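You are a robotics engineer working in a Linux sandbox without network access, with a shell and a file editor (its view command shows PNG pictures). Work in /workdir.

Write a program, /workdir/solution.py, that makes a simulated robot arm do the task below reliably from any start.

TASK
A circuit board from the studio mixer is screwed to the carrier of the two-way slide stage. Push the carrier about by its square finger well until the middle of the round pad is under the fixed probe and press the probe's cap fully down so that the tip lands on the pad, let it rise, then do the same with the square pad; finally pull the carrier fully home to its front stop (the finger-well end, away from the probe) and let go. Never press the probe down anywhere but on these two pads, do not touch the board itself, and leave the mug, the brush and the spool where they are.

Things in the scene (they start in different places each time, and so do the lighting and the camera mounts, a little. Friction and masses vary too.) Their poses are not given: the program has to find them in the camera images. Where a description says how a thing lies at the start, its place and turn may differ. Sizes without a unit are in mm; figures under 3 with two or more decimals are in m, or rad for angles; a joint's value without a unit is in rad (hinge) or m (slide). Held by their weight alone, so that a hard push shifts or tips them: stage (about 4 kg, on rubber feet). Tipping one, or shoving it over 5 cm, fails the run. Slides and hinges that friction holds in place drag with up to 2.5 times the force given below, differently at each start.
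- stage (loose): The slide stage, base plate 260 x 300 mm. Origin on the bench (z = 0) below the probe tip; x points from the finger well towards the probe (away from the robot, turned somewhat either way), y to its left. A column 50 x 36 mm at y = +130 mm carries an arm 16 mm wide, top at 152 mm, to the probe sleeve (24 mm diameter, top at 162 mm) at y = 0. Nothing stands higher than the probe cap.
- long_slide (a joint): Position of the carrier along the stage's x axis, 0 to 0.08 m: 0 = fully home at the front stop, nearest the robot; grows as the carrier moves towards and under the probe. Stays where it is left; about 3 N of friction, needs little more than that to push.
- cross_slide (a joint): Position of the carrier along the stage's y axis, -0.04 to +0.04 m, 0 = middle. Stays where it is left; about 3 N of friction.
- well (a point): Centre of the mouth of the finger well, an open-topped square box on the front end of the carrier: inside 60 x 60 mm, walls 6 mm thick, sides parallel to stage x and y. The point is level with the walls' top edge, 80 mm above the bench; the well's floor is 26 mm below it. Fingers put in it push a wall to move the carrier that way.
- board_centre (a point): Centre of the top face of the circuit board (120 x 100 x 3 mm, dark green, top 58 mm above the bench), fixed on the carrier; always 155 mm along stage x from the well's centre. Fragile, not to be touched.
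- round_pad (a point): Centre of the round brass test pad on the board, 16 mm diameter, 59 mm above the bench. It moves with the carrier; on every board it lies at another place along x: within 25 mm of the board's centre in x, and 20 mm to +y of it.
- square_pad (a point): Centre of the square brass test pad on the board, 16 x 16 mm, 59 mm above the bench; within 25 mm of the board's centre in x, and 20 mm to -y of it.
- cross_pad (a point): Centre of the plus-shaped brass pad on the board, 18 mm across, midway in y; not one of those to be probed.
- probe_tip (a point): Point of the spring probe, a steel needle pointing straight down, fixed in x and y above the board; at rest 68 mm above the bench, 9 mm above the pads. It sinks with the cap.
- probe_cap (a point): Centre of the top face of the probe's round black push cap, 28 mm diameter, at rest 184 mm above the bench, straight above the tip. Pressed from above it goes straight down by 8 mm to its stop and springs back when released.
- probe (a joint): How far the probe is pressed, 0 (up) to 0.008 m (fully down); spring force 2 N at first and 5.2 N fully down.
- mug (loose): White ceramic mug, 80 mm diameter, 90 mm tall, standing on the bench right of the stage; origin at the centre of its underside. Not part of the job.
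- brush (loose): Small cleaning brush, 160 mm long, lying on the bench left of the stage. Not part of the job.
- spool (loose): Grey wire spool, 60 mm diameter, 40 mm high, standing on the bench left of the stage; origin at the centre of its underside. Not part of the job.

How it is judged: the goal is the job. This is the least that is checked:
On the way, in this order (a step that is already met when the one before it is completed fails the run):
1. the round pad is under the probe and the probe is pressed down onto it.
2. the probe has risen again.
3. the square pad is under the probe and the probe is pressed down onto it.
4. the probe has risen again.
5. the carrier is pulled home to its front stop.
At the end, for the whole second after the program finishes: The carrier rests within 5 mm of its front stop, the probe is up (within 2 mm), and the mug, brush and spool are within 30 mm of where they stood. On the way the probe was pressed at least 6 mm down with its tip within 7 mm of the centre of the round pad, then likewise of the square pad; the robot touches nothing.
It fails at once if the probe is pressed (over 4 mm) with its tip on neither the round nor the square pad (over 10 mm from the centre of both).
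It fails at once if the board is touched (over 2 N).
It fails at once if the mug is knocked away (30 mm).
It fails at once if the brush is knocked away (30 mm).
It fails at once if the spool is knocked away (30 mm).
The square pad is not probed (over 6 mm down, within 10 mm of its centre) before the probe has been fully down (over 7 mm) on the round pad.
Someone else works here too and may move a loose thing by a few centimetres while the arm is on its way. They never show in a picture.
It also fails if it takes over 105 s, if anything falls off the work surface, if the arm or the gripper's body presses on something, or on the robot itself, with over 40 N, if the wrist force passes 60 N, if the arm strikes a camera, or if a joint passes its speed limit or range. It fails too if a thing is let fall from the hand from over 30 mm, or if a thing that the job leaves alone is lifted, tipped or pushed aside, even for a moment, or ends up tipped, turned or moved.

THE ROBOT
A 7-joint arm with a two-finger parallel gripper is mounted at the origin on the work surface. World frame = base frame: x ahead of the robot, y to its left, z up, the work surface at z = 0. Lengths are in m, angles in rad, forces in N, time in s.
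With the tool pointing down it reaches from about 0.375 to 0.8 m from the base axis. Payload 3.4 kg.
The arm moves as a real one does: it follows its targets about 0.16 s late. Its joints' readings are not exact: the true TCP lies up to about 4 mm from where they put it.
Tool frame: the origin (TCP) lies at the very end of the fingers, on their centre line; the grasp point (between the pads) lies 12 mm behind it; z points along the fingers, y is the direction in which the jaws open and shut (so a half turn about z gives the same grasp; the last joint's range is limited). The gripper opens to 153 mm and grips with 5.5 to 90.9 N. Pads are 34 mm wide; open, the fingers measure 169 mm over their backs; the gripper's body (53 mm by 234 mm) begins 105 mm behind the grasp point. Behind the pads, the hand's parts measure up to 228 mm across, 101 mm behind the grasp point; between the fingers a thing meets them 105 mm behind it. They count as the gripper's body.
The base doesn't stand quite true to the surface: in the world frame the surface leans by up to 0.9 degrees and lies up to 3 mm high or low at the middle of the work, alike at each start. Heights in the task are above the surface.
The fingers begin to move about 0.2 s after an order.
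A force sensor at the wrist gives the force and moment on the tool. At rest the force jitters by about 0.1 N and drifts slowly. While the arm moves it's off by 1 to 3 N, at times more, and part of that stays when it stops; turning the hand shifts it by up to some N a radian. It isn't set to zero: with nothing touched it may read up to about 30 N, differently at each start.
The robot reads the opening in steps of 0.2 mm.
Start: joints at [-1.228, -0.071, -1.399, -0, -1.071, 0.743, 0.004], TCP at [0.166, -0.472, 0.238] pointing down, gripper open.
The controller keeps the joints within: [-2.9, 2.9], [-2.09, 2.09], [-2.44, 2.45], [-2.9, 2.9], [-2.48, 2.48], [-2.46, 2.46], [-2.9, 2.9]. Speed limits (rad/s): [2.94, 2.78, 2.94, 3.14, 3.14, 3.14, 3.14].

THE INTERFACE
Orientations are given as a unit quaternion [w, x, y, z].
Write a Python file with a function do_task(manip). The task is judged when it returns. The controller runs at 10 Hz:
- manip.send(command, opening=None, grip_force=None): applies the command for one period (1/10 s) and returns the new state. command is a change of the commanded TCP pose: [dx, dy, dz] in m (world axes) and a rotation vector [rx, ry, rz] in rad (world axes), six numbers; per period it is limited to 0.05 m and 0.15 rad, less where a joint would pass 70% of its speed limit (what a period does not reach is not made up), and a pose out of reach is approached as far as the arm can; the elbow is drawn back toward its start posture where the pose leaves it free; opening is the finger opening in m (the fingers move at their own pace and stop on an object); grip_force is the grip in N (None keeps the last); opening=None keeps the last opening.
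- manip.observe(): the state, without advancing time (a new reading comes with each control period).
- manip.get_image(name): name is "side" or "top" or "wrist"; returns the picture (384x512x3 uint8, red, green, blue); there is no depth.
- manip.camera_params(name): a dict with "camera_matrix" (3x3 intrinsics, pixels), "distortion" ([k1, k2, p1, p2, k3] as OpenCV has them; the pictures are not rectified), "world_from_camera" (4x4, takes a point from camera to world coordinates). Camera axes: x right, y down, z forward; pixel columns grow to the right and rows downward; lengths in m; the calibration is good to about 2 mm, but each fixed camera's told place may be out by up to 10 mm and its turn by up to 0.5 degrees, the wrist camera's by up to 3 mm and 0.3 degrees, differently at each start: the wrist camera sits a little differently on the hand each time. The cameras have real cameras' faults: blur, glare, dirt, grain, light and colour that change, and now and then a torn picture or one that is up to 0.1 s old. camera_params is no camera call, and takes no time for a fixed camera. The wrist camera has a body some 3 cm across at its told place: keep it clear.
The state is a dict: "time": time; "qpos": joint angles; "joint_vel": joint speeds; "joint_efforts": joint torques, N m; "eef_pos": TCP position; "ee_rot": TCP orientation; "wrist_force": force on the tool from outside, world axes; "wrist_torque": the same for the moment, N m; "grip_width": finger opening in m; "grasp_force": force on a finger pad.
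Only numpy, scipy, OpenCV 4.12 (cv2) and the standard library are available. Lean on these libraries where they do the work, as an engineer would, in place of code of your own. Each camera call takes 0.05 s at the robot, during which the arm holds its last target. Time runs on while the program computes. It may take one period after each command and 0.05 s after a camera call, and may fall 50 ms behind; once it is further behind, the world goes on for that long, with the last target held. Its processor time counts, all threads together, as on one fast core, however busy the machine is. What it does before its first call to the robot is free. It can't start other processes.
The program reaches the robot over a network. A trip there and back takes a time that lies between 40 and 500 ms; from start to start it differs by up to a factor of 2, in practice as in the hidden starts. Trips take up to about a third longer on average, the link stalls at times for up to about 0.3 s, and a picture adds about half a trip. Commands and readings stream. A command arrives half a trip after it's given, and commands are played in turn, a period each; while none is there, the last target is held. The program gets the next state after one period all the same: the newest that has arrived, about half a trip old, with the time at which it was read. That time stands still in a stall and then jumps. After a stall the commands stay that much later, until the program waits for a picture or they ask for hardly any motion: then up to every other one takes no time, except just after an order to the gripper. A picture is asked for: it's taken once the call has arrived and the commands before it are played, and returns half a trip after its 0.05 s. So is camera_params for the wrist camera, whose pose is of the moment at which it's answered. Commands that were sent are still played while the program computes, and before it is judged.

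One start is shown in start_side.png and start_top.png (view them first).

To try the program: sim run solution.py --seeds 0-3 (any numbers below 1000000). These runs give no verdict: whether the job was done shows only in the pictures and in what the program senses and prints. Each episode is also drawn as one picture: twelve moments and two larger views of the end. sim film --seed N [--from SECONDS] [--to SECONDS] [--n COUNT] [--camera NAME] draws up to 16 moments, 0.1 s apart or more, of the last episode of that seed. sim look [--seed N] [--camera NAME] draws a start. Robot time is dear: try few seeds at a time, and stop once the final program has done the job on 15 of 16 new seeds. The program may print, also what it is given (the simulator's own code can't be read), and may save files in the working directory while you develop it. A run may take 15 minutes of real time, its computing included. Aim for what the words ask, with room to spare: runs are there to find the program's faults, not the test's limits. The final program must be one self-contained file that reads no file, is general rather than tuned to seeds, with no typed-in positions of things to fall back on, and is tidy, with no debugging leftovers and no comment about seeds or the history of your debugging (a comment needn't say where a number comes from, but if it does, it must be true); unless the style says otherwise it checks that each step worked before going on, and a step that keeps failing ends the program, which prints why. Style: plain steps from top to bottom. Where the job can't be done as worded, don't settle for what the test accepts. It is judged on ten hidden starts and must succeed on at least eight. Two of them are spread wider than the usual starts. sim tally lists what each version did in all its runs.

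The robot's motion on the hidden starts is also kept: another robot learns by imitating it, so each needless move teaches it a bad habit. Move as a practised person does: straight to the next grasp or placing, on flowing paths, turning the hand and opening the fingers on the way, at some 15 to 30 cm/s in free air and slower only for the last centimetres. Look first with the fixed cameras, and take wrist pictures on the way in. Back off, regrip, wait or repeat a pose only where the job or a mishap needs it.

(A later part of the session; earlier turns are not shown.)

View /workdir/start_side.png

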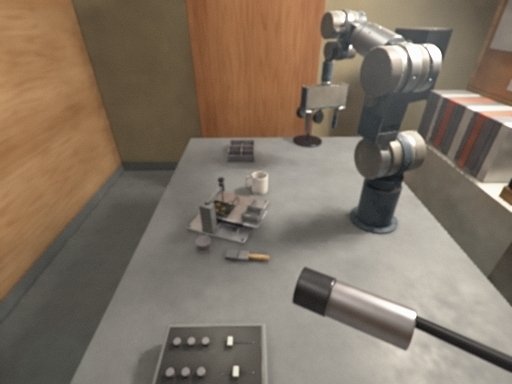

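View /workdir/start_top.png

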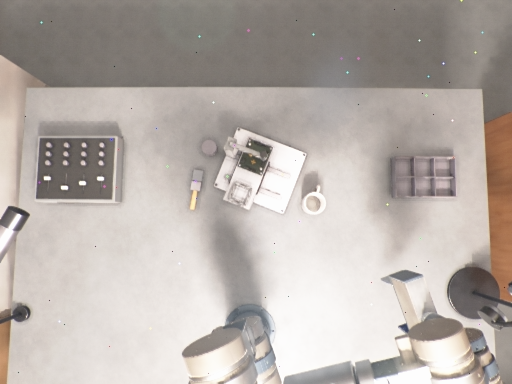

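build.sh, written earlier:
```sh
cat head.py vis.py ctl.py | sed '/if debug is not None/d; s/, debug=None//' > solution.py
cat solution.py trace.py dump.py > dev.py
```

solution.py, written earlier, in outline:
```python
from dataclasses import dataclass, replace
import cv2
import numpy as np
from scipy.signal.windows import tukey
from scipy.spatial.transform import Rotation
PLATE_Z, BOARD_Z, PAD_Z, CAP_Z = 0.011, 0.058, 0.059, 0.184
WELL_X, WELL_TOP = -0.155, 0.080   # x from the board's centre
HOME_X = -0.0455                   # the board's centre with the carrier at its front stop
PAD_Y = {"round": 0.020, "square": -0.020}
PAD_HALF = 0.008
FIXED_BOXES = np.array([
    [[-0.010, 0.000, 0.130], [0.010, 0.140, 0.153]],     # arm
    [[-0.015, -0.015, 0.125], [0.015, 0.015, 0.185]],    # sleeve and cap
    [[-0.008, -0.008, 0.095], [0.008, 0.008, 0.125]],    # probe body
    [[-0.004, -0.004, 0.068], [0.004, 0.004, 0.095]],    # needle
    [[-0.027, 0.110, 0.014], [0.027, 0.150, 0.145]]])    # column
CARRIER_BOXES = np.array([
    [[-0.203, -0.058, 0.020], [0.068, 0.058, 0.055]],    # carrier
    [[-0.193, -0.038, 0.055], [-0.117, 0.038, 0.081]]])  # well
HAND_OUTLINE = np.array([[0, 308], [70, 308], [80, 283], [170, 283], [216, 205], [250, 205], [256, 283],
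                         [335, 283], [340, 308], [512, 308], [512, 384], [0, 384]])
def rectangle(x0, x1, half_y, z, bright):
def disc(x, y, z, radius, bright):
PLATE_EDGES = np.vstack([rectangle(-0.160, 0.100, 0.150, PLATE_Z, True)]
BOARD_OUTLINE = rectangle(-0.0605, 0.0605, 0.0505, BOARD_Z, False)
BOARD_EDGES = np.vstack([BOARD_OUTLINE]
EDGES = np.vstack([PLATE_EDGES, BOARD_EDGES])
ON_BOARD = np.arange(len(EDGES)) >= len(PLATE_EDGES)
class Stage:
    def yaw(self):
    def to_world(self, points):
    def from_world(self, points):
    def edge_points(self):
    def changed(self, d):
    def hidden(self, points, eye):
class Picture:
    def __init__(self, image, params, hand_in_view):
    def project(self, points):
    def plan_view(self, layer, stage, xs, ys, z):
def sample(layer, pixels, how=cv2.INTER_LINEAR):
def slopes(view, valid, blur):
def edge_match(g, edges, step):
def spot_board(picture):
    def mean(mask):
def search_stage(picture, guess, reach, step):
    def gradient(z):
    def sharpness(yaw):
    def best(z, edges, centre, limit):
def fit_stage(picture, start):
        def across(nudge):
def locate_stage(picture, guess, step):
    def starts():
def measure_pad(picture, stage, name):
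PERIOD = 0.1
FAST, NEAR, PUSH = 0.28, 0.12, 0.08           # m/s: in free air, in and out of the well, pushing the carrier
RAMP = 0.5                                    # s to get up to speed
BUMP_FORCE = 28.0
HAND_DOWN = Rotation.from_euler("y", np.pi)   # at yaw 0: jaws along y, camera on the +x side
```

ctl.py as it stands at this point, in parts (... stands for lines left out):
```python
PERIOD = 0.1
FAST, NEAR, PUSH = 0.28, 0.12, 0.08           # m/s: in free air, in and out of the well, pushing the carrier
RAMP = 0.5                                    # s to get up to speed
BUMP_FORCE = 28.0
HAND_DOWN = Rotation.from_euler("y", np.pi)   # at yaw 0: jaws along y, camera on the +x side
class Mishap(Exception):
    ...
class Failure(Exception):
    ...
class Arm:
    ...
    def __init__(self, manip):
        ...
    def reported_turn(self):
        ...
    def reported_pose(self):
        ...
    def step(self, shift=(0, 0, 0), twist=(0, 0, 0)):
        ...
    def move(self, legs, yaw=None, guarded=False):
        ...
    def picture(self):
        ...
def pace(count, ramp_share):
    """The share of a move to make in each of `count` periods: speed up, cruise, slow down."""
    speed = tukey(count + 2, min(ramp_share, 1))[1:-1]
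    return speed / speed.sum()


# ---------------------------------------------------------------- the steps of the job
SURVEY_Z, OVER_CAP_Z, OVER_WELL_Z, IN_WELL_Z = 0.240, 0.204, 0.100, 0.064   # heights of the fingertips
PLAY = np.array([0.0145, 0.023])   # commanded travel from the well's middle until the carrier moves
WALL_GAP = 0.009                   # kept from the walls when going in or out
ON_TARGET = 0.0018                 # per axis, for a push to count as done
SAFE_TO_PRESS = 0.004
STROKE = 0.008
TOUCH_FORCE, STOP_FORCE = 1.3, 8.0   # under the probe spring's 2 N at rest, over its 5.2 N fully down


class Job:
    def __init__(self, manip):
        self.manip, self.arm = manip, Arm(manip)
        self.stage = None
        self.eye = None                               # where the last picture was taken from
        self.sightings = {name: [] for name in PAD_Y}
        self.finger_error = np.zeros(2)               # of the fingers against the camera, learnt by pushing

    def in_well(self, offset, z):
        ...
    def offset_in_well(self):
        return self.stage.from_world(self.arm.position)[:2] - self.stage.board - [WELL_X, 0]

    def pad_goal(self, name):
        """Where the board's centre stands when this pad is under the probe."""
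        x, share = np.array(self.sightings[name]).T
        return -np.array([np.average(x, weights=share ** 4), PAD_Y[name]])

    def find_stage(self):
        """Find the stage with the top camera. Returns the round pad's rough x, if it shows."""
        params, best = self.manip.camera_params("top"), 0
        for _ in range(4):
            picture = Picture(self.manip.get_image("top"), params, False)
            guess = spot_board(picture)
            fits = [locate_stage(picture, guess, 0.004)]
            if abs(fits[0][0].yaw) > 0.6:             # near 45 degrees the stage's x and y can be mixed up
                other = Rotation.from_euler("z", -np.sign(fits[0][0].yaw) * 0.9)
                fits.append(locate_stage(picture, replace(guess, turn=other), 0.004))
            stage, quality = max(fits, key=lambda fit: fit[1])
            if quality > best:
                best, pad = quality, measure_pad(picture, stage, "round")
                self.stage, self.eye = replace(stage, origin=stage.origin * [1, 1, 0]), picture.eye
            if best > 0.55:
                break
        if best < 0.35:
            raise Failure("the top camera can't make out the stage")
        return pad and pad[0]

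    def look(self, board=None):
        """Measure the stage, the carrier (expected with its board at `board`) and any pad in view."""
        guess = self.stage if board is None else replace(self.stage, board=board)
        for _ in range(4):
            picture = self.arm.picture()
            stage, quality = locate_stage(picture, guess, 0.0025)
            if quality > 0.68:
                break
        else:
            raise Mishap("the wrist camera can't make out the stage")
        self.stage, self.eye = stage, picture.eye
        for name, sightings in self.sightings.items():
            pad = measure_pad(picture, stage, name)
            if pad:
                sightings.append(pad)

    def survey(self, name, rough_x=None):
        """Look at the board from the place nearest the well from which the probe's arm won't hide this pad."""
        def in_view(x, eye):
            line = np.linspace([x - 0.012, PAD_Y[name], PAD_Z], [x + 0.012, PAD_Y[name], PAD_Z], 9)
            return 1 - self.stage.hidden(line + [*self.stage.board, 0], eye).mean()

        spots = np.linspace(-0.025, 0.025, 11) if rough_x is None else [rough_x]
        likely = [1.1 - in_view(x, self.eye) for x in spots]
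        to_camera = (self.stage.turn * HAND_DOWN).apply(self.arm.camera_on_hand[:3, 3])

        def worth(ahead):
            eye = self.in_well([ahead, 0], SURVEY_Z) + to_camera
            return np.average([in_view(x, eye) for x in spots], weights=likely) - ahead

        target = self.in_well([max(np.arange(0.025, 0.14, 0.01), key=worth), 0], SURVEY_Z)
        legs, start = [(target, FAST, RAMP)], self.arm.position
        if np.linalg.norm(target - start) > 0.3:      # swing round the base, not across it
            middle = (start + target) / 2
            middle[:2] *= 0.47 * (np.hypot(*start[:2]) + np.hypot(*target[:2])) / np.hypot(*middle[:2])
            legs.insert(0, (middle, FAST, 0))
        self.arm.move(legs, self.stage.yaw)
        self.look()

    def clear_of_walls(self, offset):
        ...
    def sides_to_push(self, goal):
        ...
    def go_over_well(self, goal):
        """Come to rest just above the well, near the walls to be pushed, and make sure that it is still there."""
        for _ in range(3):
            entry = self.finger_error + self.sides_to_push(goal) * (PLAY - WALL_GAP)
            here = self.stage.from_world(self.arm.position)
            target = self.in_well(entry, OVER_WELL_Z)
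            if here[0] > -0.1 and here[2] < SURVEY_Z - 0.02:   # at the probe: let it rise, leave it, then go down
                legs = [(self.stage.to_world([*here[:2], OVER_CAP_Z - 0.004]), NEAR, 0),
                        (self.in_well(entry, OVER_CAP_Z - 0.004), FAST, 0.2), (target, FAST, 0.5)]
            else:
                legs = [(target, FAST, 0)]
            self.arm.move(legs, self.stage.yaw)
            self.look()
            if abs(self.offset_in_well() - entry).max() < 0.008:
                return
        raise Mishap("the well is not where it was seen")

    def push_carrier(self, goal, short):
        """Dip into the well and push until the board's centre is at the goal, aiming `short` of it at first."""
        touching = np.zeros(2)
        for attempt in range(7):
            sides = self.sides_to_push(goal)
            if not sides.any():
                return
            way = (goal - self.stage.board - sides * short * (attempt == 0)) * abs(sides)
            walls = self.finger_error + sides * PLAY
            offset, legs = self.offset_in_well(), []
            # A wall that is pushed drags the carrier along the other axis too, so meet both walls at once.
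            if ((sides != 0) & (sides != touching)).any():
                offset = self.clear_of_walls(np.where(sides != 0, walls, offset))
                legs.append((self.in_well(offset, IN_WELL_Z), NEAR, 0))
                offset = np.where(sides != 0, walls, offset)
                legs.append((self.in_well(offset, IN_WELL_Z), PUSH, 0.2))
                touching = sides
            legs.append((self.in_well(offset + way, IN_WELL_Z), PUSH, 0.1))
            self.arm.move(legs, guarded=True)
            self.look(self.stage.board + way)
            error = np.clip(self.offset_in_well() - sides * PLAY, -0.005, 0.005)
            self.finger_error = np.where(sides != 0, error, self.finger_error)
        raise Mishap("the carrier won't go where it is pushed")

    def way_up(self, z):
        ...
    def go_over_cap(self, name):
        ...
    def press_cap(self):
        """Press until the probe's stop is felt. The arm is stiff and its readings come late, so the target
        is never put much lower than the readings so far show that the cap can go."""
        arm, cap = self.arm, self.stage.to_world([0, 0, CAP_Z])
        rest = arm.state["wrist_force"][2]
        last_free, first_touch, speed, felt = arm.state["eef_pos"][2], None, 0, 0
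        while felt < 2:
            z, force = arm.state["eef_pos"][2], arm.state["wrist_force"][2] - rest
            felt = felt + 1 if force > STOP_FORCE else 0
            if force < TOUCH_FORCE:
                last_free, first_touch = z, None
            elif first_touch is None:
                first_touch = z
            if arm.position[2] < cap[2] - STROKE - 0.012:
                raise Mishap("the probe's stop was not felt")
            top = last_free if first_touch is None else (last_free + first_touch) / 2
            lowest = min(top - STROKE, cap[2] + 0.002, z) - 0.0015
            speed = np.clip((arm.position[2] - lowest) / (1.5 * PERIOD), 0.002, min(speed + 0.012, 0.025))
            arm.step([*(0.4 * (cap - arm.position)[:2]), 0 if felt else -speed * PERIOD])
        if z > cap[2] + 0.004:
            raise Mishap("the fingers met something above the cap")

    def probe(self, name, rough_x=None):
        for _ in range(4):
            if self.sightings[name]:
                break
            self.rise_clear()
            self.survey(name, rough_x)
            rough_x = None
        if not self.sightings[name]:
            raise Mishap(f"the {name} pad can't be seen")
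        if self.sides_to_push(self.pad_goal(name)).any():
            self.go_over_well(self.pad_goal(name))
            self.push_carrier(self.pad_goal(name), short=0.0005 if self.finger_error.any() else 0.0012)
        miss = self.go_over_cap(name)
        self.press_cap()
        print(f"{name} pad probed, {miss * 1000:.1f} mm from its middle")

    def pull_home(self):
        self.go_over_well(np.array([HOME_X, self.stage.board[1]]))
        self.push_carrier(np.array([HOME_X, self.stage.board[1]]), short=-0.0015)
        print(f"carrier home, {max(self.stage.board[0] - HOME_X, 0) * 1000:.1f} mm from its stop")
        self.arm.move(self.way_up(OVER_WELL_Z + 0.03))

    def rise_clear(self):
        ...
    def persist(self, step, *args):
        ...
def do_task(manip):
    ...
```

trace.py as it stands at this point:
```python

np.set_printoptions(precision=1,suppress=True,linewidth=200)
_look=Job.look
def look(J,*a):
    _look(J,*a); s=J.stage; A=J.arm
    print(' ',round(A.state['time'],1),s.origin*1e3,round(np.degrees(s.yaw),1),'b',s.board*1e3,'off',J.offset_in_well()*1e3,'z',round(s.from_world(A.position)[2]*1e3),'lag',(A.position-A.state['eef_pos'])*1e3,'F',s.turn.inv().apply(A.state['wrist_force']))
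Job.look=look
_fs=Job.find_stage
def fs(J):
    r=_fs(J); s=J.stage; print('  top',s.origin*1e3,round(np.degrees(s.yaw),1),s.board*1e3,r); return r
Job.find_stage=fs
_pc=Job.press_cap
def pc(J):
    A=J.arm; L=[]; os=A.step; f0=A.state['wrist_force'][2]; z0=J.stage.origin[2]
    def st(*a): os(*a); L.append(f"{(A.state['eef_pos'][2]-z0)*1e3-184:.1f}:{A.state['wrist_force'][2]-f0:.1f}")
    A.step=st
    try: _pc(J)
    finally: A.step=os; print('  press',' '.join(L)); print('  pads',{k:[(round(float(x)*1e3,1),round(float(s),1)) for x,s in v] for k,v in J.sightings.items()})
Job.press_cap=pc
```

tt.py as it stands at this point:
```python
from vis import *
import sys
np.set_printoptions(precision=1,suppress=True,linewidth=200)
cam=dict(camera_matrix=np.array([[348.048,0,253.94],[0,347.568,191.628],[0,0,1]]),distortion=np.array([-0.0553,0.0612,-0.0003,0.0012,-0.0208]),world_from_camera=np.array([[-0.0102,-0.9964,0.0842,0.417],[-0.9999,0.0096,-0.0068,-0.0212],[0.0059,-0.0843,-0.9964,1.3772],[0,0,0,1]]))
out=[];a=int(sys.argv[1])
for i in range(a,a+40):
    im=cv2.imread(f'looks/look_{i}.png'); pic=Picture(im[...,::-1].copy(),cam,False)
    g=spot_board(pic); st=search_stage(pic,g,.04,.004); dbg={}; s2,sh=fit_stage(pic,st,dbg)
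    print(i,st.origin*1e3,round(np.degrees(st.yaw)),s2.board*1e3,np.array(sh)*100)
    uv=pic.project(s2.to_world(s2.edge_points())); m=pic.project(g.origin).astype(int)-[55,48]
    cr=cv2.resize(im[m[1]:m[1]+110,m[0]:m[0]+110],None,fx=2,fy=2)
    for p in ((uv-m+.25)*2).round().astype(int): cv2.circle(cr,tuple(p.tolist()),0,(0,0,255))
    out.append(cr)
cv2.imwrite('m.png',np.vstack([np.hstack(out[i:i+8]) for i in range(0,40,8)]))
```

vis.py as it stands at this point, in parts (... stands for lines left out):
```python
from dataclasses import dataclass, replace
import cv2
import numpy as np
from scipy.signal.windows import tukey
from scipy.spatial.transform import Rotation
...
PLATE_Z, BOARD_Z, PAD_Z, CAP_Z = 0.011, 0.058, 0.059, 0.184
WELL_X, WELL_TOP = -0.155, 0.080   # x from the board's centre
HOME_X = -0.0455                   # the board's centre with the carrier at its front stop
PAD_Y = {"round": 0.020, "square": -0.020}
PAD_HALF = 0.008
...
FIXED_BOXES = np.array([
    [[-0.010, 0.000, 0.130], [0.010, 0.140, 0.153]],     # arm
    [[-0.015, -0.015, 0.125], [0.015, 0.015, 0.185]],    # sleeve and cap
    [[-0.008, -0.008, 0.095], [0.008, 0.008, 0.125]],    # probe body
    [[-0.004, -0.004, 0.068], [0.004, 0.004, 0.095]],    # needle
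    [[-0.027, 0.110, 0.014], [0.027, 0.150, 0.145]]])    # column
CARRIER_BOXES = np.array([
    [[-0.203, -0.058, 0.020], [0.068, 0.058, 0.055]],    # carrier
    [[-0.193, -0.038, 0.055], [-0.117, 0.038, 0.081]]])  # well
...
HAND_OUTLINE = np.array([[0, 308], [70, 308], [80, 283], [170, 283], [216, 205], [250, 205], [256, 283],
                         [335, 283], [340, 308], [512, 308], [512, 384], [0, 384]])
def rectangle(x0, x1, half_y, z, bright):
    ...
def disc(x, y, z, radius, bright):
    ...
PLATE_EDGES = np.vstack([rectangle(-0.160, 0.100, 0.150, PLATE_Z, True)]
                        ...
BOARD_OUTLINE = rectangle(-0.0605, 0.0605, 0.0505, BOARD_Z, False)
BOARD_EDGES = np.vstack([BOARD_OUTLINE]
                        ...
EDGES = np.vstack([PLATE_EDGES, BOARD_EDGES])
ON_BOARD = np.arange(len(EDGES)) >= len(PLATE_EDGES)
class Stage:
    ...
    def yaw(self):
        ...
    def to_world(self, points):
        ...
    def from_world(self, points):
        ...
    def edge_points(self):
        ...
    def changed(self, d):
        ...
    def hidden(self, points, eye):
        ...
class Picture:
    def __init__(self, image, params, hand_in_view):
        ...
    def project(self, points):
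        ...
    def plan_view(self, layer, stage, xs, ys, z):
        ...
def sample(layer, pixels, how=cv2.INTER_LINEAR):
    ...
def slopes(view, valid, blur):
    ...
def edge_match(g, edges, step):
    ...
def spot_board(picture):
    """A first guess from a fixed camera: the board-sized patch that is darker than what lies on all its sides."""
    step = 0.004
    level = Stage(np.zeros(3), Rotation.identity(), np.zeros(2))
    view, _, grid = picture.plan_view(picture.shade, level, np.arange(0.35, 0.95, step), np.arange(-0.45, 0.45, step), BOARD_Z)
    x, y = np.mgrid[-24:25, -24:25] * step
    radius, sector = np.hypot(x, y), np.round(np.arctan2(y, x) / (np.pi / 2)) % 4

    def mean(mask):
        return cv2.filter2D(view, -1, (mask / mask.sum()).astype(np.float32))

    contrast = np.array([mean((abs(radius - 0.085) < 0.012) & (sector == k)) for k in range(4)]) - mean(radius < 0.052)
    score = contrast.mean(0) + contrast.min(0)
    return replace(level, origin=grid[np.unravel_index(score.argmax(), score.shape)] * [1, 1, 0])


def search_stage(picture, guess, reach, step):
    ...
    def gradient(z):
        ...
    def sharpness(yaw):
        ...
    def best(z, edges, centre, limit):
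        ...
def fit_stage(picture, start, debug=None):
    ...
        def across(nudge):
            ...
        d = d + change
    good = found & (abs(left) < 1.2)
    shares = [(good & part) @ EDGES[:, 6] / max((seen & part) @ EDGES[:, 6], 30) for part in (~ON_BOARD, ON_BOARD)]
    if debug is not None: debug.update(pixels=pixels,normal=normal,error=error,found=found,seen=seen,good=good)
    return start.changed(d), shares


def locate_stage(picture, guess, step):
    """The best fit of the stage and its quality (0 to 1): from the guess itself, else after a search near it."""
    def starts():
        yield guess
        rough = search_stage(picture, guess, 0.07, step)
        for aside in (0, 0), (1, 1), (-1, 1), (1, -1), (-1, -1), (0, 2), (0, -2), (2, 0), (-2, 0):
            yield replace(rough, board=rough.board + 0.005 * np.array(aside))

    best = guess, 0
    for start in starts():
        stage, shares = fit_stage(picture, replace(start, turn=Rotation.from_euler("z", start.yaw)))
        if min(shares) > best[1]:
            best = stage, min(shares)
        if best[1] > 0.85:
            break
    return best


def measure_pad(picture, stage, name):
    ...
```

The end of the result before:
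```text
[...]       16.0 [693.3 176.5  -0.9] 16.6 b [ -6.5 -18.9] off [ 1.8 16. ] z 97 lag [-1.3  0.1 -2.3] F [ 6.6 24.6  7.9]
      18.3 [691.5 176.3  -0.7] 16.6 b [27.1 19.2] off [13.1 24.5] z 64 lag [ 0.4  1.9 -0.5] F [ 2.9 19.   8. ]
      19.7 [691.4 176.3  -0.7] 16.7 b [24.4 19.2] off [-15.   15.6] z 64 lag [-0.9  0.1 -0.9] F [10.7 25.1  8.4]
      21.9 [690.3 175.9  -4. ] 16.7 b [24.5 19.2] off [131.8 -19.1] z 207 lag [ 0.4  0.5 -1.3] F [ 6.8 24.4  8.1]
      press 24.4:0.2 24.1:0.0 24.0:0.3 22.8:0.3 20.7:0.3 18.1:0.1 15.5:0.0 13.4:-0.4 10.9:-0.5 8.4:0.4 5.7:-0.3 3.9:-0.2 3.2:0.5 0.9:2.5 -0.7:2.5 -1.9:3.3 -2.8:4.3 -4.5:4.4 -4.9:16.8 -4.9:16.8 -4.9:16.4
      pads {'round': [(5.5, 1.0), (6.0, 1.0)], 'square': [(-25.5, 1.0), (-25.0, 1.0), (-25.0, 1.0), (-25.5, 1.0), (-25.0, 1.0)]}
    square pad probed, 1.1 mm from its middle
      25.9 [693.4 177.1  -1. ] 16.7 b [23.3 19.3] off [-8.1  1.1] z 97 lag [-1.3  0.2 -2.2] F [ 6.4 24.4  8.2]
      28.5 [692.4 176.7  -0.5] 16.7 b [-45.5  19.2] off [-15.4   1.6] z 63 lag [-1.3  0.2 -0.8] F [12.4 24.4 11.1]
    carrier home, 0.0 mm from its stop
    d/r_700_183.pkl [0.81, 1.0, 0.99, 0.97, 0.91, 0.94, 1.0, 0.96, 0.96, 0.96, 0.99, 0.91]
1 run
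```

```bash
cd /workdir; python3 - <<'E'
s=open('ctl.py').read()
s=s.replace("PLAY = np.array([0.0145, 0.023])   # commanded travel from the well's middle until the carrier moves\n",
"PLAY = np.array([0.0138, 0.0228])  # commanded travel from the well's middle until the carrier moves\nUSUAL_FINGER_ERROR = np.array([-0.0012, 0.0])   # the middle of that play against the well's middle as seen\n")
s=s.replace("ON_TARGET = 0.0018 ","ON_TARGET = 0.002  ")
s=s.replace("self.finger_error = np.zeros(2)               # of the fingers against the camera, learnt by pushing","self.finger_error = USUAL_FINGER_ERROR        # refined by each push")
s=s.replace("        touching = np.zeros(2)\n","        seen_at_entry, touching = self.stage, np.zeros(2)\n")
s=s.replace("way = (goal - self.stage.board - sides * short * (attempt == 0)) * abs(sides)","way = sides * np.maximum(abs(goal - self.stage.board) - short * (attempt == 0), ON_TARGET / 2)")
s=s.replace('''            error = np.clip(self.offset_in_well() - sides * PLAY, -0.005, 0.005)
            self.finger_error = np.where(sides != 0, error, self.finger_error)
''','''            offset = seen_at_entry.from_world(self.arm.position)[:2] - self.stage.board - [WELL_X, 0]
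            surprise = np.clip(offset - walls, -0.004, 0.004) * abs(sides)
            self.finger_error = self.finger_error + 0.5 * surprise * (attempt == 0)
''')
s=s.replace("short=0.0005 if self.finger_error.any() else 0.0012)","short=0.0015 if name == \"round\" else 0.001)")
s=s.replace("cap[2] + 0.002, z) - 0.0015","cap[2] + 0.002, z) - 0.0008")
open('ctl.py','w').write(s)
s=open('trace.py').read()
s=s.replace("' '.join(L)","' '.join(L[8:])")
open('trace.py','w').write(s)
E
sh build.sh; for s in 32 25 9 40; do sim run dev.py --seeds $s | grep -v picture > o_$s.txt & done; wait; cat o_32.txt o_25.txt o_9.txt o_40.txt
```

```text
seed 32: ran (28.34 s, 0.15 s of it while the program computed)
  peaks (forces smoothed over 0.04 s; joint_speed as a share of its limit): {'wrist_N': 13.82, 'joint_speed': 0.3}
  printed:
      top [626.3 141.   -0. ] 20.6 [10.8 36.4] 0.0225
      3.8 [629.8 125.4  -2.6] 20.4 b [10.5 36.7] off [47.2 14.9] z 243 lag [ 0.4  1.3 -0.7] F [ 6.2 -5.3  9.4]
      5.4 [630.6 125.5  -0.6] 20.5 b [10.6 36.7] off [ -6.7 -13.2] z 98 lag [-1.1 -0.1 -1.8] F [ 5.9 -4.9  8.9]
      8.0 [630.3 124.9  -0.6] 20.4 b [-19.7 -18.7] off [-16.7 -22.3] z 64 lag [-2.3 -0.5 -1.4] F [11.7 -1.7  9.7]
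      8.7 [630.4 125.3  -0.7] 20.4 b [-23.5 -19.2] off [-16.9 -22.2] z 64 lag [-2.4 -0.5 -1.6] F [11.9 -2.  10.2]
      10.9 [628.8 126.9  -3.2] 20.5 b [-23.6 -19.8] off [179.   17.5] z 206 lag [ 0.5  1.  -1.4] F [ 6.3 -5.6  8.8]
      press 10.0:0.0 7.3:-0.0 5.3:-0.3 3.3:0.2 2.1:2.2 0.9:2.8 -0.9:3.9 -3.3:4.2 -4.5:4.4 -5.0:4.7 -5.1:6.5 -5.1:8.1 -5.2:10.0 -5.2:11.6
      pads {'round': [(23.5, 1.0)], 'square': [(7.5, 1.0)]}
    round pad probed, 0.3 mm from its middle
      15.1 [631.3 125.4  -0.5] 20.4 b [-23.8 -19.7] off [ 1.  16.2] z 98 lag [-1.2 -0.  -2.3] F [ 6.5 -5.   8.9]
      17.4 [629.8 125.2  -0.5] 20.5 b [-9.4 20.1] off [13.9 21.7] z 64 lag [ 1.3  1.4 -0.7] F [ 0.6 -8.7 12.1]
      19.6 [627.5 125.7  -3.3] 20.5 b [-8.9 20.2] off [165.8 -21.7] z 207 lag [ 0.8  0.4 -1.5] F [ 6.4 -5.   8.8]
      press 10.4:0.6 8.6:0.6 8.6:0.6 3.8:0.5 3.2:1.2 3.1:1.7 2.7:2.2 1.8:2.1 0.7:3.0 -1.1:3.7 -3.2:4.1 -4.4:4.9 -4.9:4.9 -4.9:5.9 -5.0:9.4 -5.0:10.8 -5.0:12.4
      pads {'round': [(23.5, 1.0), (23.5, 1.0)], 'square': [(7.5, 1.0)]}
    square pad probed, 1.4 mm from its middle
      24.1 [631.6 125.4  -0.5] 20.5 b [-9.4 20.1] off [-9.9  1.4] z 97 lag [-1.3  0.1 -2.2] F [ 6.1 -5.2  9.2]
      26.1 [630.6 125.3  -0.3] 20.5 b [-44.7  20.2] off [-17.1   1.3] z 64 lag [-2.9 -0.3 -1.6] F [11.8 -4.   7.3]
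    carrier home, 0.8 mm from its stop
    d/r_626_141.pkl [0.62, 1.0, 1.0, 0.88, 0.93, 0.99, 0.99, 0.93, 1.0, 1.0, 0.93]
1 run
seed 25: ran (29.54 s, 0.29 s of it while the program computed)
  peaks (forces smoothed over 0.04 s; joint_speed as a share of its limit): {'wrist_N': 16.63, 'joint_speed': 0.31}
  printed:
      top [ 650.4 -122.3   -0. ] 0.5 [-43.5   6.4] 0.024
      3.1 [ 661.5 -116.6   -2.3] 0.5 b [-44.9   7.5] off [15.5 -7. ] z 242 lag [ 0.5  1.  -0.7] F [  1.1 -10.4   0.9]
      4.7 [ 661.7 -116.9   -0.7] 0.5 b [-45.6   7.7] off [  4.  -13.5] z 98 lag [-1.4  0.7 -2.2] F [  1.  -10.3   1. ]
      7.1 [ 659.8 -116.3   -0.8] 0.5 b [-27.7 -17.3] off [ 15.3 -24.9] z 64 lag [ 1.9 -0.9 -0.8] F [-5.7 -5.2  8.7]
      7.9 [ 660.4 -117.1   -0.7] 0.4 b [-25.9 -19.3] off [ 15.2 -24.9] z 64 lag [ 1.8 -0.9 -1. ] F [-5.3 -5.3  9.8]
      10.3 [ 658.1 -115.5   -4.3] 0.5 b [-23.8 -20.2] off [180.9  18.8] z 208 lag [ 0.6  0.7 -1.9] F [  1.4 -10.    0.9]
      press 13.1:-0.0 10.3:-0.0 7.8:1.0 5.2:0.2 3.8:2.2 2.7:2.7 2.3:3.3 1.2:3.3 -1.2:3.6 -2.1:3.8 -2.8:4.6 -2.9:4.6 -3.0:7.8 -3.0:9.9 -3.0:11.3 -3.1:12.9
      pads {'round': [(25.5, 1.0)], 'square': [(14.5, 1.0), (14.5, 1.0)]}
    round pad probed, 1.7 mm from its middle
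      14.8 [ 661.5 -117.1   -0.6] 0.5 b [-25.3 -20.1] off [ 2.2 14.7] z 96 lag [-1.4  0.5 -2.2] F [  1.3 -10.3   0.7]
      17.2 [ 660.  -116.7   -0.4] 0.5 b [-16.5  20.1] off [15.4 20.8] z 64 lag [ 2.   1.5 -0.6] F [ -5.3 -15.1   2.9]
      18.0 [ 660.1 -116.8   -0.5] 0.5 b [-14.7  20.2] off [15.6 20.8] z 64 lag [ 2.2  1.5 -0.4] F [ -5.4 -15.    2.1]
      20.2 [ 657.8 -116.1   -3.8] 0.5 b [-14.4  20.1] off [171.5 -20.9] z 207 lag [ 0.7  0.2 -1.6] F [  1.4 -10.5   0.8]
      press 13.6:-0.1 11.2:0.5 8.8:-0.4 6.0:-0.3 4.0:1.7 2.9:1.6 2.3:2.2 1.8:2.7 0.4:2.7 -1.1:3.8 -2.2:3.7 -2.4:4.1 -2.7:4.1 -3.1:4.2 -3.5:5.1 -3.5:8.0 -3.6:9.1 -3.6:11.1 -3.6:12.7
      pads {'round': [(25.5, 1.0), (25.0, 1.0)], 'square': [(14.5, 1.0), (14.5, 1.0)]}
    square pad probed, 0.2 mm from its middle
      25.1 [ 661.6 -117.4   -0.6] 0.5 b [-14.7  20.4] off [-8.6 -0.1] z 97 lag [-1.5  0.5 -2.2] F [  1.4 -10.1   1.1]
      27.3 [ 660.7 -116.5   -0.2] 0.6 b [-44.   20.3] off [-16.2  -0.3] z 64 lag [-3.3  0.3 -1.5] F [ 8.2 -8.3 -2.2]
    carrier home, 1.5 mm from its stop
    d/r_650_-122.pkl [0.81, 1.0, 0.89, 0.87, 0.84, 0.97, 0.99, 0.88, 0.87, 0.99, 1.0, 0.93]
1 run
seed 9: ran (26.46 s, 0.16 s of it while the program computed)
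  peaks (forces smoothed over 0.04 s; joint_speed as a share of its limit): {'wrist_N': 15.26, 'joint_speed': 0.31}
  printed:
      top [600.1 -83.5  -0. ] 12.3 [12.6 35.4] 0.0175
      3.3 [593.2 -87.3  -2. ] 12.7 b [12.6 34.9] off [62.9  2.9] z 242 lag [ 0.5  1.1 -0.7] F [-8.1  0.8 -9.5]
      4.8 [593.9 -87.2   0.5] 12.7 b [12.4 35.2] off [ -6.4 -13.8] z 98 lag [-1.2  0.3 -1.8] F [-8.3  0.6 -9.3]
      7.3 [592.5 -86.6  -0.3] 12.7 b [-18.8 -21.4] off [-12.  -20.9] z 65 lag [-1.  -0.3 -1.1] F [-5.2  4.6 -5.8]
      9.4 [591.6 -86.9  -1.8] 12.7 b [-18.6 -21.8] off [174.3  22.1] z 206 lag [ 0.7  1.  -1.6] F [-8.5  0.9 -9.5]
      press 8.6:0.5 6.2:-0.4 3.9:-0.3 2.5:1.7 1.1:2.1 -0.7:3.1 -2.8:3.9 -4.0:3.9 -4.6:4.6 -4.7:4.6 -4.9:4.7 -5.2:4.7 -5.4:7.4 -5.4:7.9 -5.5:9.8 -5.5:11.3 -5.5:12.9
      pads {'round': [(18.5, 1.0)], 'square': [(21.5, 1.0), (20.5, 1.0)]}
    round pad probed, 1.8 mm from its middle
      13.9 [594.3 -87.3   0.2] 12.7 b [-19.  -21.7] off [-7. 16.] z 98 lag [-1.2  1.  -2.3] F [-8.4  0.3 -9.6]
      16.1 [592.9 -87.2   0.8] 12.7 b [-19.1  19.3] off [-3.7 23.5] z 63 lag [-0.8  0.8 -0.8] F [ -5.  -3. -12.]
      18.1 [591.2 -86.9  -2.4] 12.7 b [-18.6  19.2] off [175.  -19.7] z 207 lag [ 1.   0.5 -1.4] F [-8.5  0.7 -9.5]
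      press 10.2:0.4 7.8:0.3 5.5:0.5 3.8:0.4 2.6:2.0 1.2:2.7 -0.9:3.3 -3.1:4.1 -4.1:4.4 -4.5:4.7 -4.7:4.7 -4.8:8.1 -4.8:8.9 -4.9:10.4
      pads {'round': [(18.5, 1.0), (18.0, 1.0)], 'square': [(21.5, 1.0), (20.5, 1.0)]}
    square pad probed, 2.6 mm from its middle
      22.3 [596.3 -88.1  -0.7] 12.7 b [-19.1  19.7] off [-9.2  2.9] z 98 lag [-0.2  0.5 -1.9] F [-9.1  0.9 -9.9]
      24.3 [593.2 -86.9   0.7] 12.8 b [-43.6  19.5] off [-14.7   1.5] z 63 lag [-0.6  0.5 -0.9] F [-4.8 -0.9 -6.4]
    carrier home, 1.9 mm from its stop
    d/r_600_-83.pkl [0.85, 0.99, 1.0, 1.0, 0.98, 0.97, 0.96, 0.99, 1.0, 0.93]
1 run
seed 40: ran (31.28 s, 0.15 s of it while the program computed)
  peaks (forces smoothed over 0.04 s; joint_speed as a share of its limit): {'wrist_N': 13.13, 'joint_speed': 0.31}
  printed:
      top [672.5  10.8  -0. ] -26.0 [ 9.4 34.8] None
      4.1 [688.2  24.1  -6.1] -25.7 b [10.3 34.7] off [126.1 -18.5] z 246 lag [ 0.7  0.9 -0.7] F [-3.   0.5  3.6]
      5.9 [690.5  24.2  -4.2] -25.5 b [ 9.9 34.2] off [ -7.7 -14.1] z 98 lag [-1.5  0.5 -1.7] F [-3.1  0.6  3.8]
      8.5 [688.8  24.5  -3.8] -25.4 b [  6.1 -16.2] off [-16.  -24.3] z 64 lag [-2.7  0.5 -1.5] F [1.9 4.2 4. ]
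      9.4 [688.6  24.1  -4. ] -25.5 b [  1.8 -19.8] off [-15.8 -24.2] z 64 lag [-2.4  0.5 -1.2] F [2.  4.1 1.5]
      11.5 [686.6  24.4  -6.7] -25.6 b [  1.6 -19.8] off [155.1  20.5] z 207 lag [ 0.9 -0.  -1.5] F [-3.4  0.5  3.7]
      press 12.1:0.1 9.5:-0.5 6.9:-0.1 4.9:2.4 3.3:3.2 2.4:3.1 1.6:3.7 0.5:3.3 -0.7:3.9 -1.4:11.2 -1.4:9.3 -1.4:11.4
      pads {'round': [(-2.0, 1.0)], 'square': [(-8.0, 1.0)]}
    round pad probed, 0.5 mm from its middle
      15.5 [689.9  24.3  -4.4] -25.5 b [  1.7 -20. ] off [-0.8 11.7] z 98 lag [-1.3  0.1 -2.2] F [-3.   0.1  4. ]
      17.9 [688.2  23.4  -4.3] -25.5 b [ 5.1 21.5] off [14.3 20.6] z 64 lag [ 1.9  1.  -0.2] F [-8.3 -3.6  4. ]
      18.7 [688.4  23.3  -4.4] -25.6 b [ 7.4 22.3] off [14.8 19.8] z 64 lag [ 2.1  0.2 -0.1] F [-8.5 -3.3  3.8]
      20.4 [688.4  23.6  -4.3] -25.5 b [ 7.7 18.9] off [  2.9 -24.1] z 64 lag [-0.8 -0.1 -0.9] F [-2.4  3.7  5.3]
      22.4 [687.8  24.6  -6.2] -25.6 b [ 7.7 18.1] off [148.2 -18.9] z 206 lag [ 0.6 -0.2 -1.6] F [-2.9  0.1  4.3]
      press 12.0:0.0 9.1:0.5 6.3:0.2 4.5:2.3 3.0:2.2 2.3:2.7 1.5:3.7 0.3:3.7 -1.5:4.1 -1.9:9.3 -1.9:8.5 -1.9:10.5
      pads {'round': [(-2.0, 1.0), (-1.5, 1.0)], 'square': [(-8.0, 1.0), (-8.5, 0.6)]}
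    square pad probed, 2.0 mm from its middle
      26.6 [690.1  23.9  -4.6] -25.5 b [ 7.9 18.1] off [-9.  -2.5] z 98 lag [-1.2 -0.1 -2.2] F [-3.2  0.2  3.9]
      29.1 [689.2  23.5  -3.9] -25.5 b [-45.4  18.3] off [-16.3  -2. ] z 63 lag [-2.7  1.2 -1.2] F [ 4.1 -1.1 -1.3]
    carrier home, 0.1 mm from its stop
    d/r_673_11.pkl [0.77, 0.96, 0.99, 0.98, 0.99, 0.99, 1.0, 0.92, 0.92, 0.98, 0.99, 1.0, 0.99]
1 run
```

```bash
cd /workdir; python3 - <<'E'
s=open('ctl.py').read()
a=s.index("            if here[0] > -0.1 and"); b=s.index("            self.arm.move(legs, self.stage.yaw)\n            self.look()\n            if abs(self.offset")
s=s[:a]+'''            legs = [(target, FAST, 0.5)]
            if here[0] > -0.05:                       # over the probe: let it rise and leave it before going down
                z = max(here[2], OVER_CAP_Z - 0.004)
                lift = [(self.stage.to_world([*here[:2], z]), NEAR, 0)] if z > here[2] else []
                legs = lift + [(self.in_well(entry, z), FAST, 0.2)] + legs
'''+s[b:]
s=s.replace('''            sides = self.sides_to_push(goal)
            if not sides.any():''','''            sides = self.sides_to_push(goal)
            sides[(sides == -touching) & (abs(goal - self.stage.board) < OVERSHOOT)] = 0
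            if not sides.any():''')
s=s.replace("SAFE_TO_PRESS = 0.004\n","OVERSHOOT = 0.0028                 # not worth crossing the well for\nSAFE_TO_PRESS = 0.0045\n")
s=s.replace('''short=-0.0015)
''','''short=-0.002)
        left = self.stage.board[0] - HOME_X
        if left > 0.0007:
            self.arm.move([(self.arm.position - self.stage.turn.apply([left + 0.001, 0, 0]), PUSH, 0)], guarded=True)
            self.look()
''')
open('ctl.py','w').write(s)
E
sh build.sh
cat ex_common.py > p4.py; cat >> p4.py <<'E'
def do_task(manip):
    np.set_printoptions(precision=3,suppress=True)
    A=Arm(manip)
    A.move([.36,-.2,.24],down(-.3),opening=0,v=.25)
    for p in ([.36,-.1,.064],[.32,-.09,.064],[.29,-.08,.064],[.36,-.1,.3],[.74,-.2,.3],[.77,-.2,.21],[.80,-.2,.21]):
        A.move(p); A.wait(5); s=manip.observe(); print(p,s['eef_pos'],s['qpos'])
E
sim run p4.py --seeds 7 | grep -v picture
for i in $(seq 41 80); do sim look --seed $i --camera top >/dev/null; done; cp pics/look_*.png looks/
cat > tf.py <<'E'
from solution import *
np.set_printoptions(precision=0,suppress=True,linewidth=200)
cam=dict(camera_matrix=np.array([[348.048,0,253.94],[0,347.568,191.628],[0,0,1]]),distortion=np.array([-0.0553,0.0612,-0.0003,0.0012,-0.0208]),world_from_camera=np.array([[-0.0102,-0.9964,0.0842,0.417],[-0.9999,0.0096,-0.0068,-0.0212],[0.0059,-0.0843,-0.9964,1.3772],[0,0,0,1]]))
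class M:
    def camera_params(s,n): return s.c
    def get_image(s,n): s.n+=1; return s.im
def run(im,c):
    m=M(); m.c=c; m.im=im; m.n=0; J=Job.__new__(Job); J.manip=m; J.find_stage(); return J.stage,m.n
out=[];bad=0;Y=[];O=[]
for i in range(1,81):
    im=cv2.imread(f'looks/look_{i}.png'); st,n=run(im[...,::-1].copy(),cam); Y.append(np.degrees(st.yaw)); O.append([*st.origin[:2],*st.board])
    if n>1: print(i,'retakes')
    for t in (-50,-42,47):
        R=Rotation.from_euler('z',np.radians(t)-st.yaw).as_matrix(); T=np.eye(4); T[:3,:3]=R; T[:3,3]=st.origin-R@st.origin
        try: s2,_=run(im[...,::-1].copy(),{**cam,'world_from_camera':T@cam['world_from_camera']}); ok=abs(np.degrees(s2.yaw)-t)<3 and np.linalg.norm(s2.origin-st.origin)<.015
        except Failure: ok=False
        if not ok: print('bad',i,t,np.degrees(s2.yaw),(s2.origin-st.origin)*1e3)
    if i>40:
        pic=Picture(im,cam,False); uv=pic.project(st.to_world(st.edge_points())); m=pic.project(st.origin).astype(int)-[55,48]
        cr=cv2.resize(im[m[1]:m[1]+110,m[0]:m[0]+110],None,fx=2,fy=2)
        for p in ((uv-m+.25)*2).round().astype(int): cv2.circle(cr,tuple(p.tolist()),0,(0,0,255))
        out.append(cr)
print(min(Y),max(Y),np.min(O,0)*1e3,np.max(O,0)*1e3)
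cv2.imwrite('m.png',np.vstack([np.hstack(out[i:i+8]) for i in range(0,40,8)]))
E
python3 tf.py
```

View /workdir/m.png

```text
seed 7: ran (11.97 s)
  peaks (forces smoothed over 0.04 s; joint_speed as a share of its limit): {'wrist_N': 2.63, 'joint_speed': 0.35}
  printed:
    [0.36, -0.1, 0.064] [ 0.358 -0.101  0.066] [-0.27  -0.405 -2.014  0.    -1.151  0.385  0.029]
    [0.32, -0.09, 0.064] [ 0.321 -0.09   0.065] [-0.269 -0.544 -2.108 -0.    -1.225  0.35   0.031]
    [0.29, -0.08, 0.064] [ 0.291 -0.081  0.065] [-0.265 -0.656 -2.174 -0.    -1.295  0.325  0.036]
    [0.36, -0.1, 0.3] [ 0.361 -0.1    0.301] [-0.266 -0.397 -1.518 -0.    -1.285  0.732  0.033]
    [0.74, -0.2, 0.3] [ 0.74  -0.201  0.299] [-0.263  0.852 -0.299 -0.    -0.518  1.473  0.038]
    [0.77, -0.2, 0.21] [ 0.767 -0.2    0.208] [-0.252  0.89  -0.422 -0.    -0.464  1.374  0.047]
    [0.8, -0.2, 0.21] [ 0.801 -0.201  0.21 ] [-0.243  1.084 -0.174 -0.    -0.312  1.567  0.057]
1 run
bad 14 47 -42.041624889326656 [-0. -0.  0.]
bad 27 -42 -50.013369173621804 [-0. -0.  0.]
bad 27 47 -50.013369173621804 [-0. -0.  0.]
bad 35 -50 0.34557806034002425 [-28.  22.   0.]
bad 38 47 -41.98541442583309 [-0. -0.  0.]
bad 41 -42 -49.971174910434414 [-0. -0.  0.]
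bad 53 47 -41.98335350110771 [0. 0. 0.]
bad 56 -50 47.009187801409944 [-22. 123.   0.]
bad 59 -50 46.998235567311106 [-165.  -55.    0.]
bad 77 -50 -7.112631497132004 [-27.   4.   0.]
bad 78 -42 -50.08386780042372 [ 0. -0.  0.]
-34.6454808238503 51.825538658580385 [ 545. -256.  -43.   -1.] [723. 203.  34.  39.]
```

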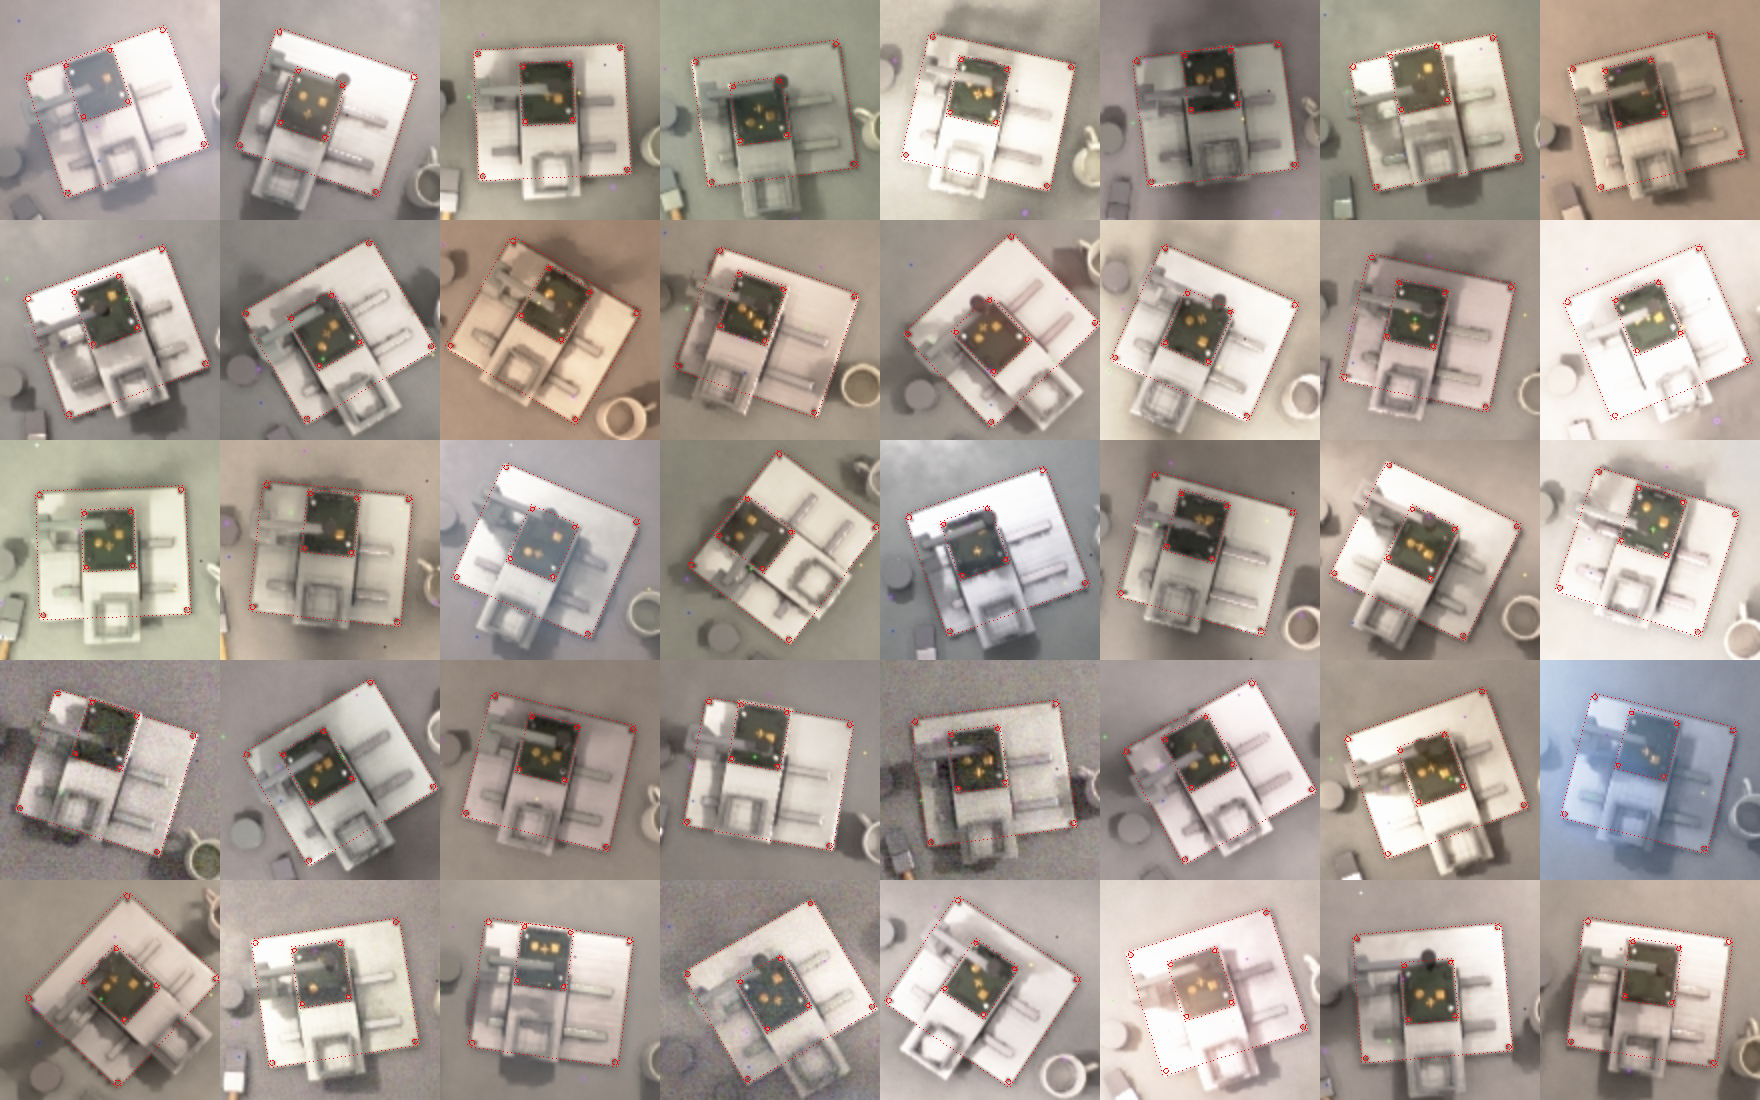

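```bash
cd /workdir; python3 - <<'E'
s=open('vis.py').read()
s=s.replace('''    """A first guess from a fixed camera: the board-sized patch that is darker than what lies on all its sides."""''','''    """First guesses from a fixed camera, best first: board-sized patches darker than what lies on all their sides."""''')
s=s.replace('''    return replace(level, origin=grid[np.unravel_index(score.argmax(), score.shape)] * [1, 1, 0])
''','''    for _ in range(3):
        place = grid[np.unravel_index(score.argmax(), score.shape)] * [1, 1, 0]
        score[np.linalg.norm((grid - place)[..., :2], axis=-1) < 0.08] = -np.inf
        for yaw in 0, 0.8, -0.8:   # a search settles the yaw only to within 45 degrees of its start
            yield replace(level, origin=place, turn=Rotation.from_euler("z", yaw))
''')
s=s.replace("def locate_stage(picture, guess, step):","def locate_stage(picture, guess, step, enough):").replace("if best[1] > 0.85:","if best[1] > enough:")
open('vis.py','w').write(s)
s=open('ctl.py').read()
a=s.index("    def find_stage"); b=s.index("    def look(")
s=s[:a]+'''    def find_stage(self):
        """Find the stage with the top camera. Returns the round pad's rough x, if it shows."""
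        params, fits = self.manip.camera_params("top"), []
        for _ in range(3):
            picture = Picture(self.manip.get_image("top"), params, False)
            for guess in spot_board(picture):
                fits.append(locate_stage(picture, guess, step=0.004, enough=0.72))
                if fits[-1][1] > 0.7:
                    break
            stage, quality = max(fits, key=lambda fit: fit[1])
            if quality > 0.6:
                break
        if quality < 0.4:
            raise Failure("the top camera can't make out the stage")
        self.stage, self.eye = replace(stage, origin=stage.origin * [1, 1, 0]), picture.eye
        pad = measure_pad(picture, stage, "round")
        return pad[0] if pad else None

'''+s[b:]
s=s.replace("locate_stage(picture, guess, 0.0025)","locate_stage(picture, guess, step=0.0025, enough=0.85)")
open('ctl.py','w').write(s)
E
sh build.sh
cat > tq.py <<'E'
exec(open('tf.py').read().split('out=[]')[0])
import solution,time
Q=[]; ol=solution.locate_stage
def ls(*a,**k): r=ol(*a,**k); Q.append(r); return r
solution.locate_stage=ls
good=[];wrong=[];nt=[]
for i in range(1,81):
    im=cv2.imread(f'looks/look_{i}.png')[...,::-1].copy(); Q.clear(); st,n=run(im,cam); nt.append(len(Q)); good.append(max(q for _,q in Q))
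    for t in (-55,-42,47,62):
        Q.clear()
        R=Rotation.from_euler('z',np.radians(t)-st.yaw).as_matrix(); T=np.eye(4); T[:3,:3]=R; T[:3,3]=st.origin-R@st.origin
        isok=lambda s2: abs(np.degrees(s2.yaw)-t)<3 and np.linalg.norm((s2.origin-st.origin)[:2])<.015
        try: s2,_=run(im,{**cam,'world_from_camera':T@cam['world_from_camera']}); ok=isok(s2)
        except Failure: ok=False
        wrong+=[q for s,q in Q if not isok(s)]
        if not ok: print('bad',i,t,[(round(np.degrees(s.yaw)),(s.origin-st.origin)*1e3,round(float(q),2)) for s,q in Q[:9]])
print(np.sort(good)[:15]*100,np.sort(wrong)[-10:]*100,np.bincount(nt))
E
python3 tq.py
```

```text
[63. 64. 68. 68. 68. 68. 70. 71. 71. 72. 72. 72. 73. 73. 75.] [50. 52. 54. 54. 54. 55. 55. 56. 57. 62.] [ 0 72  2  0  0  0  0  0  0  6]
```

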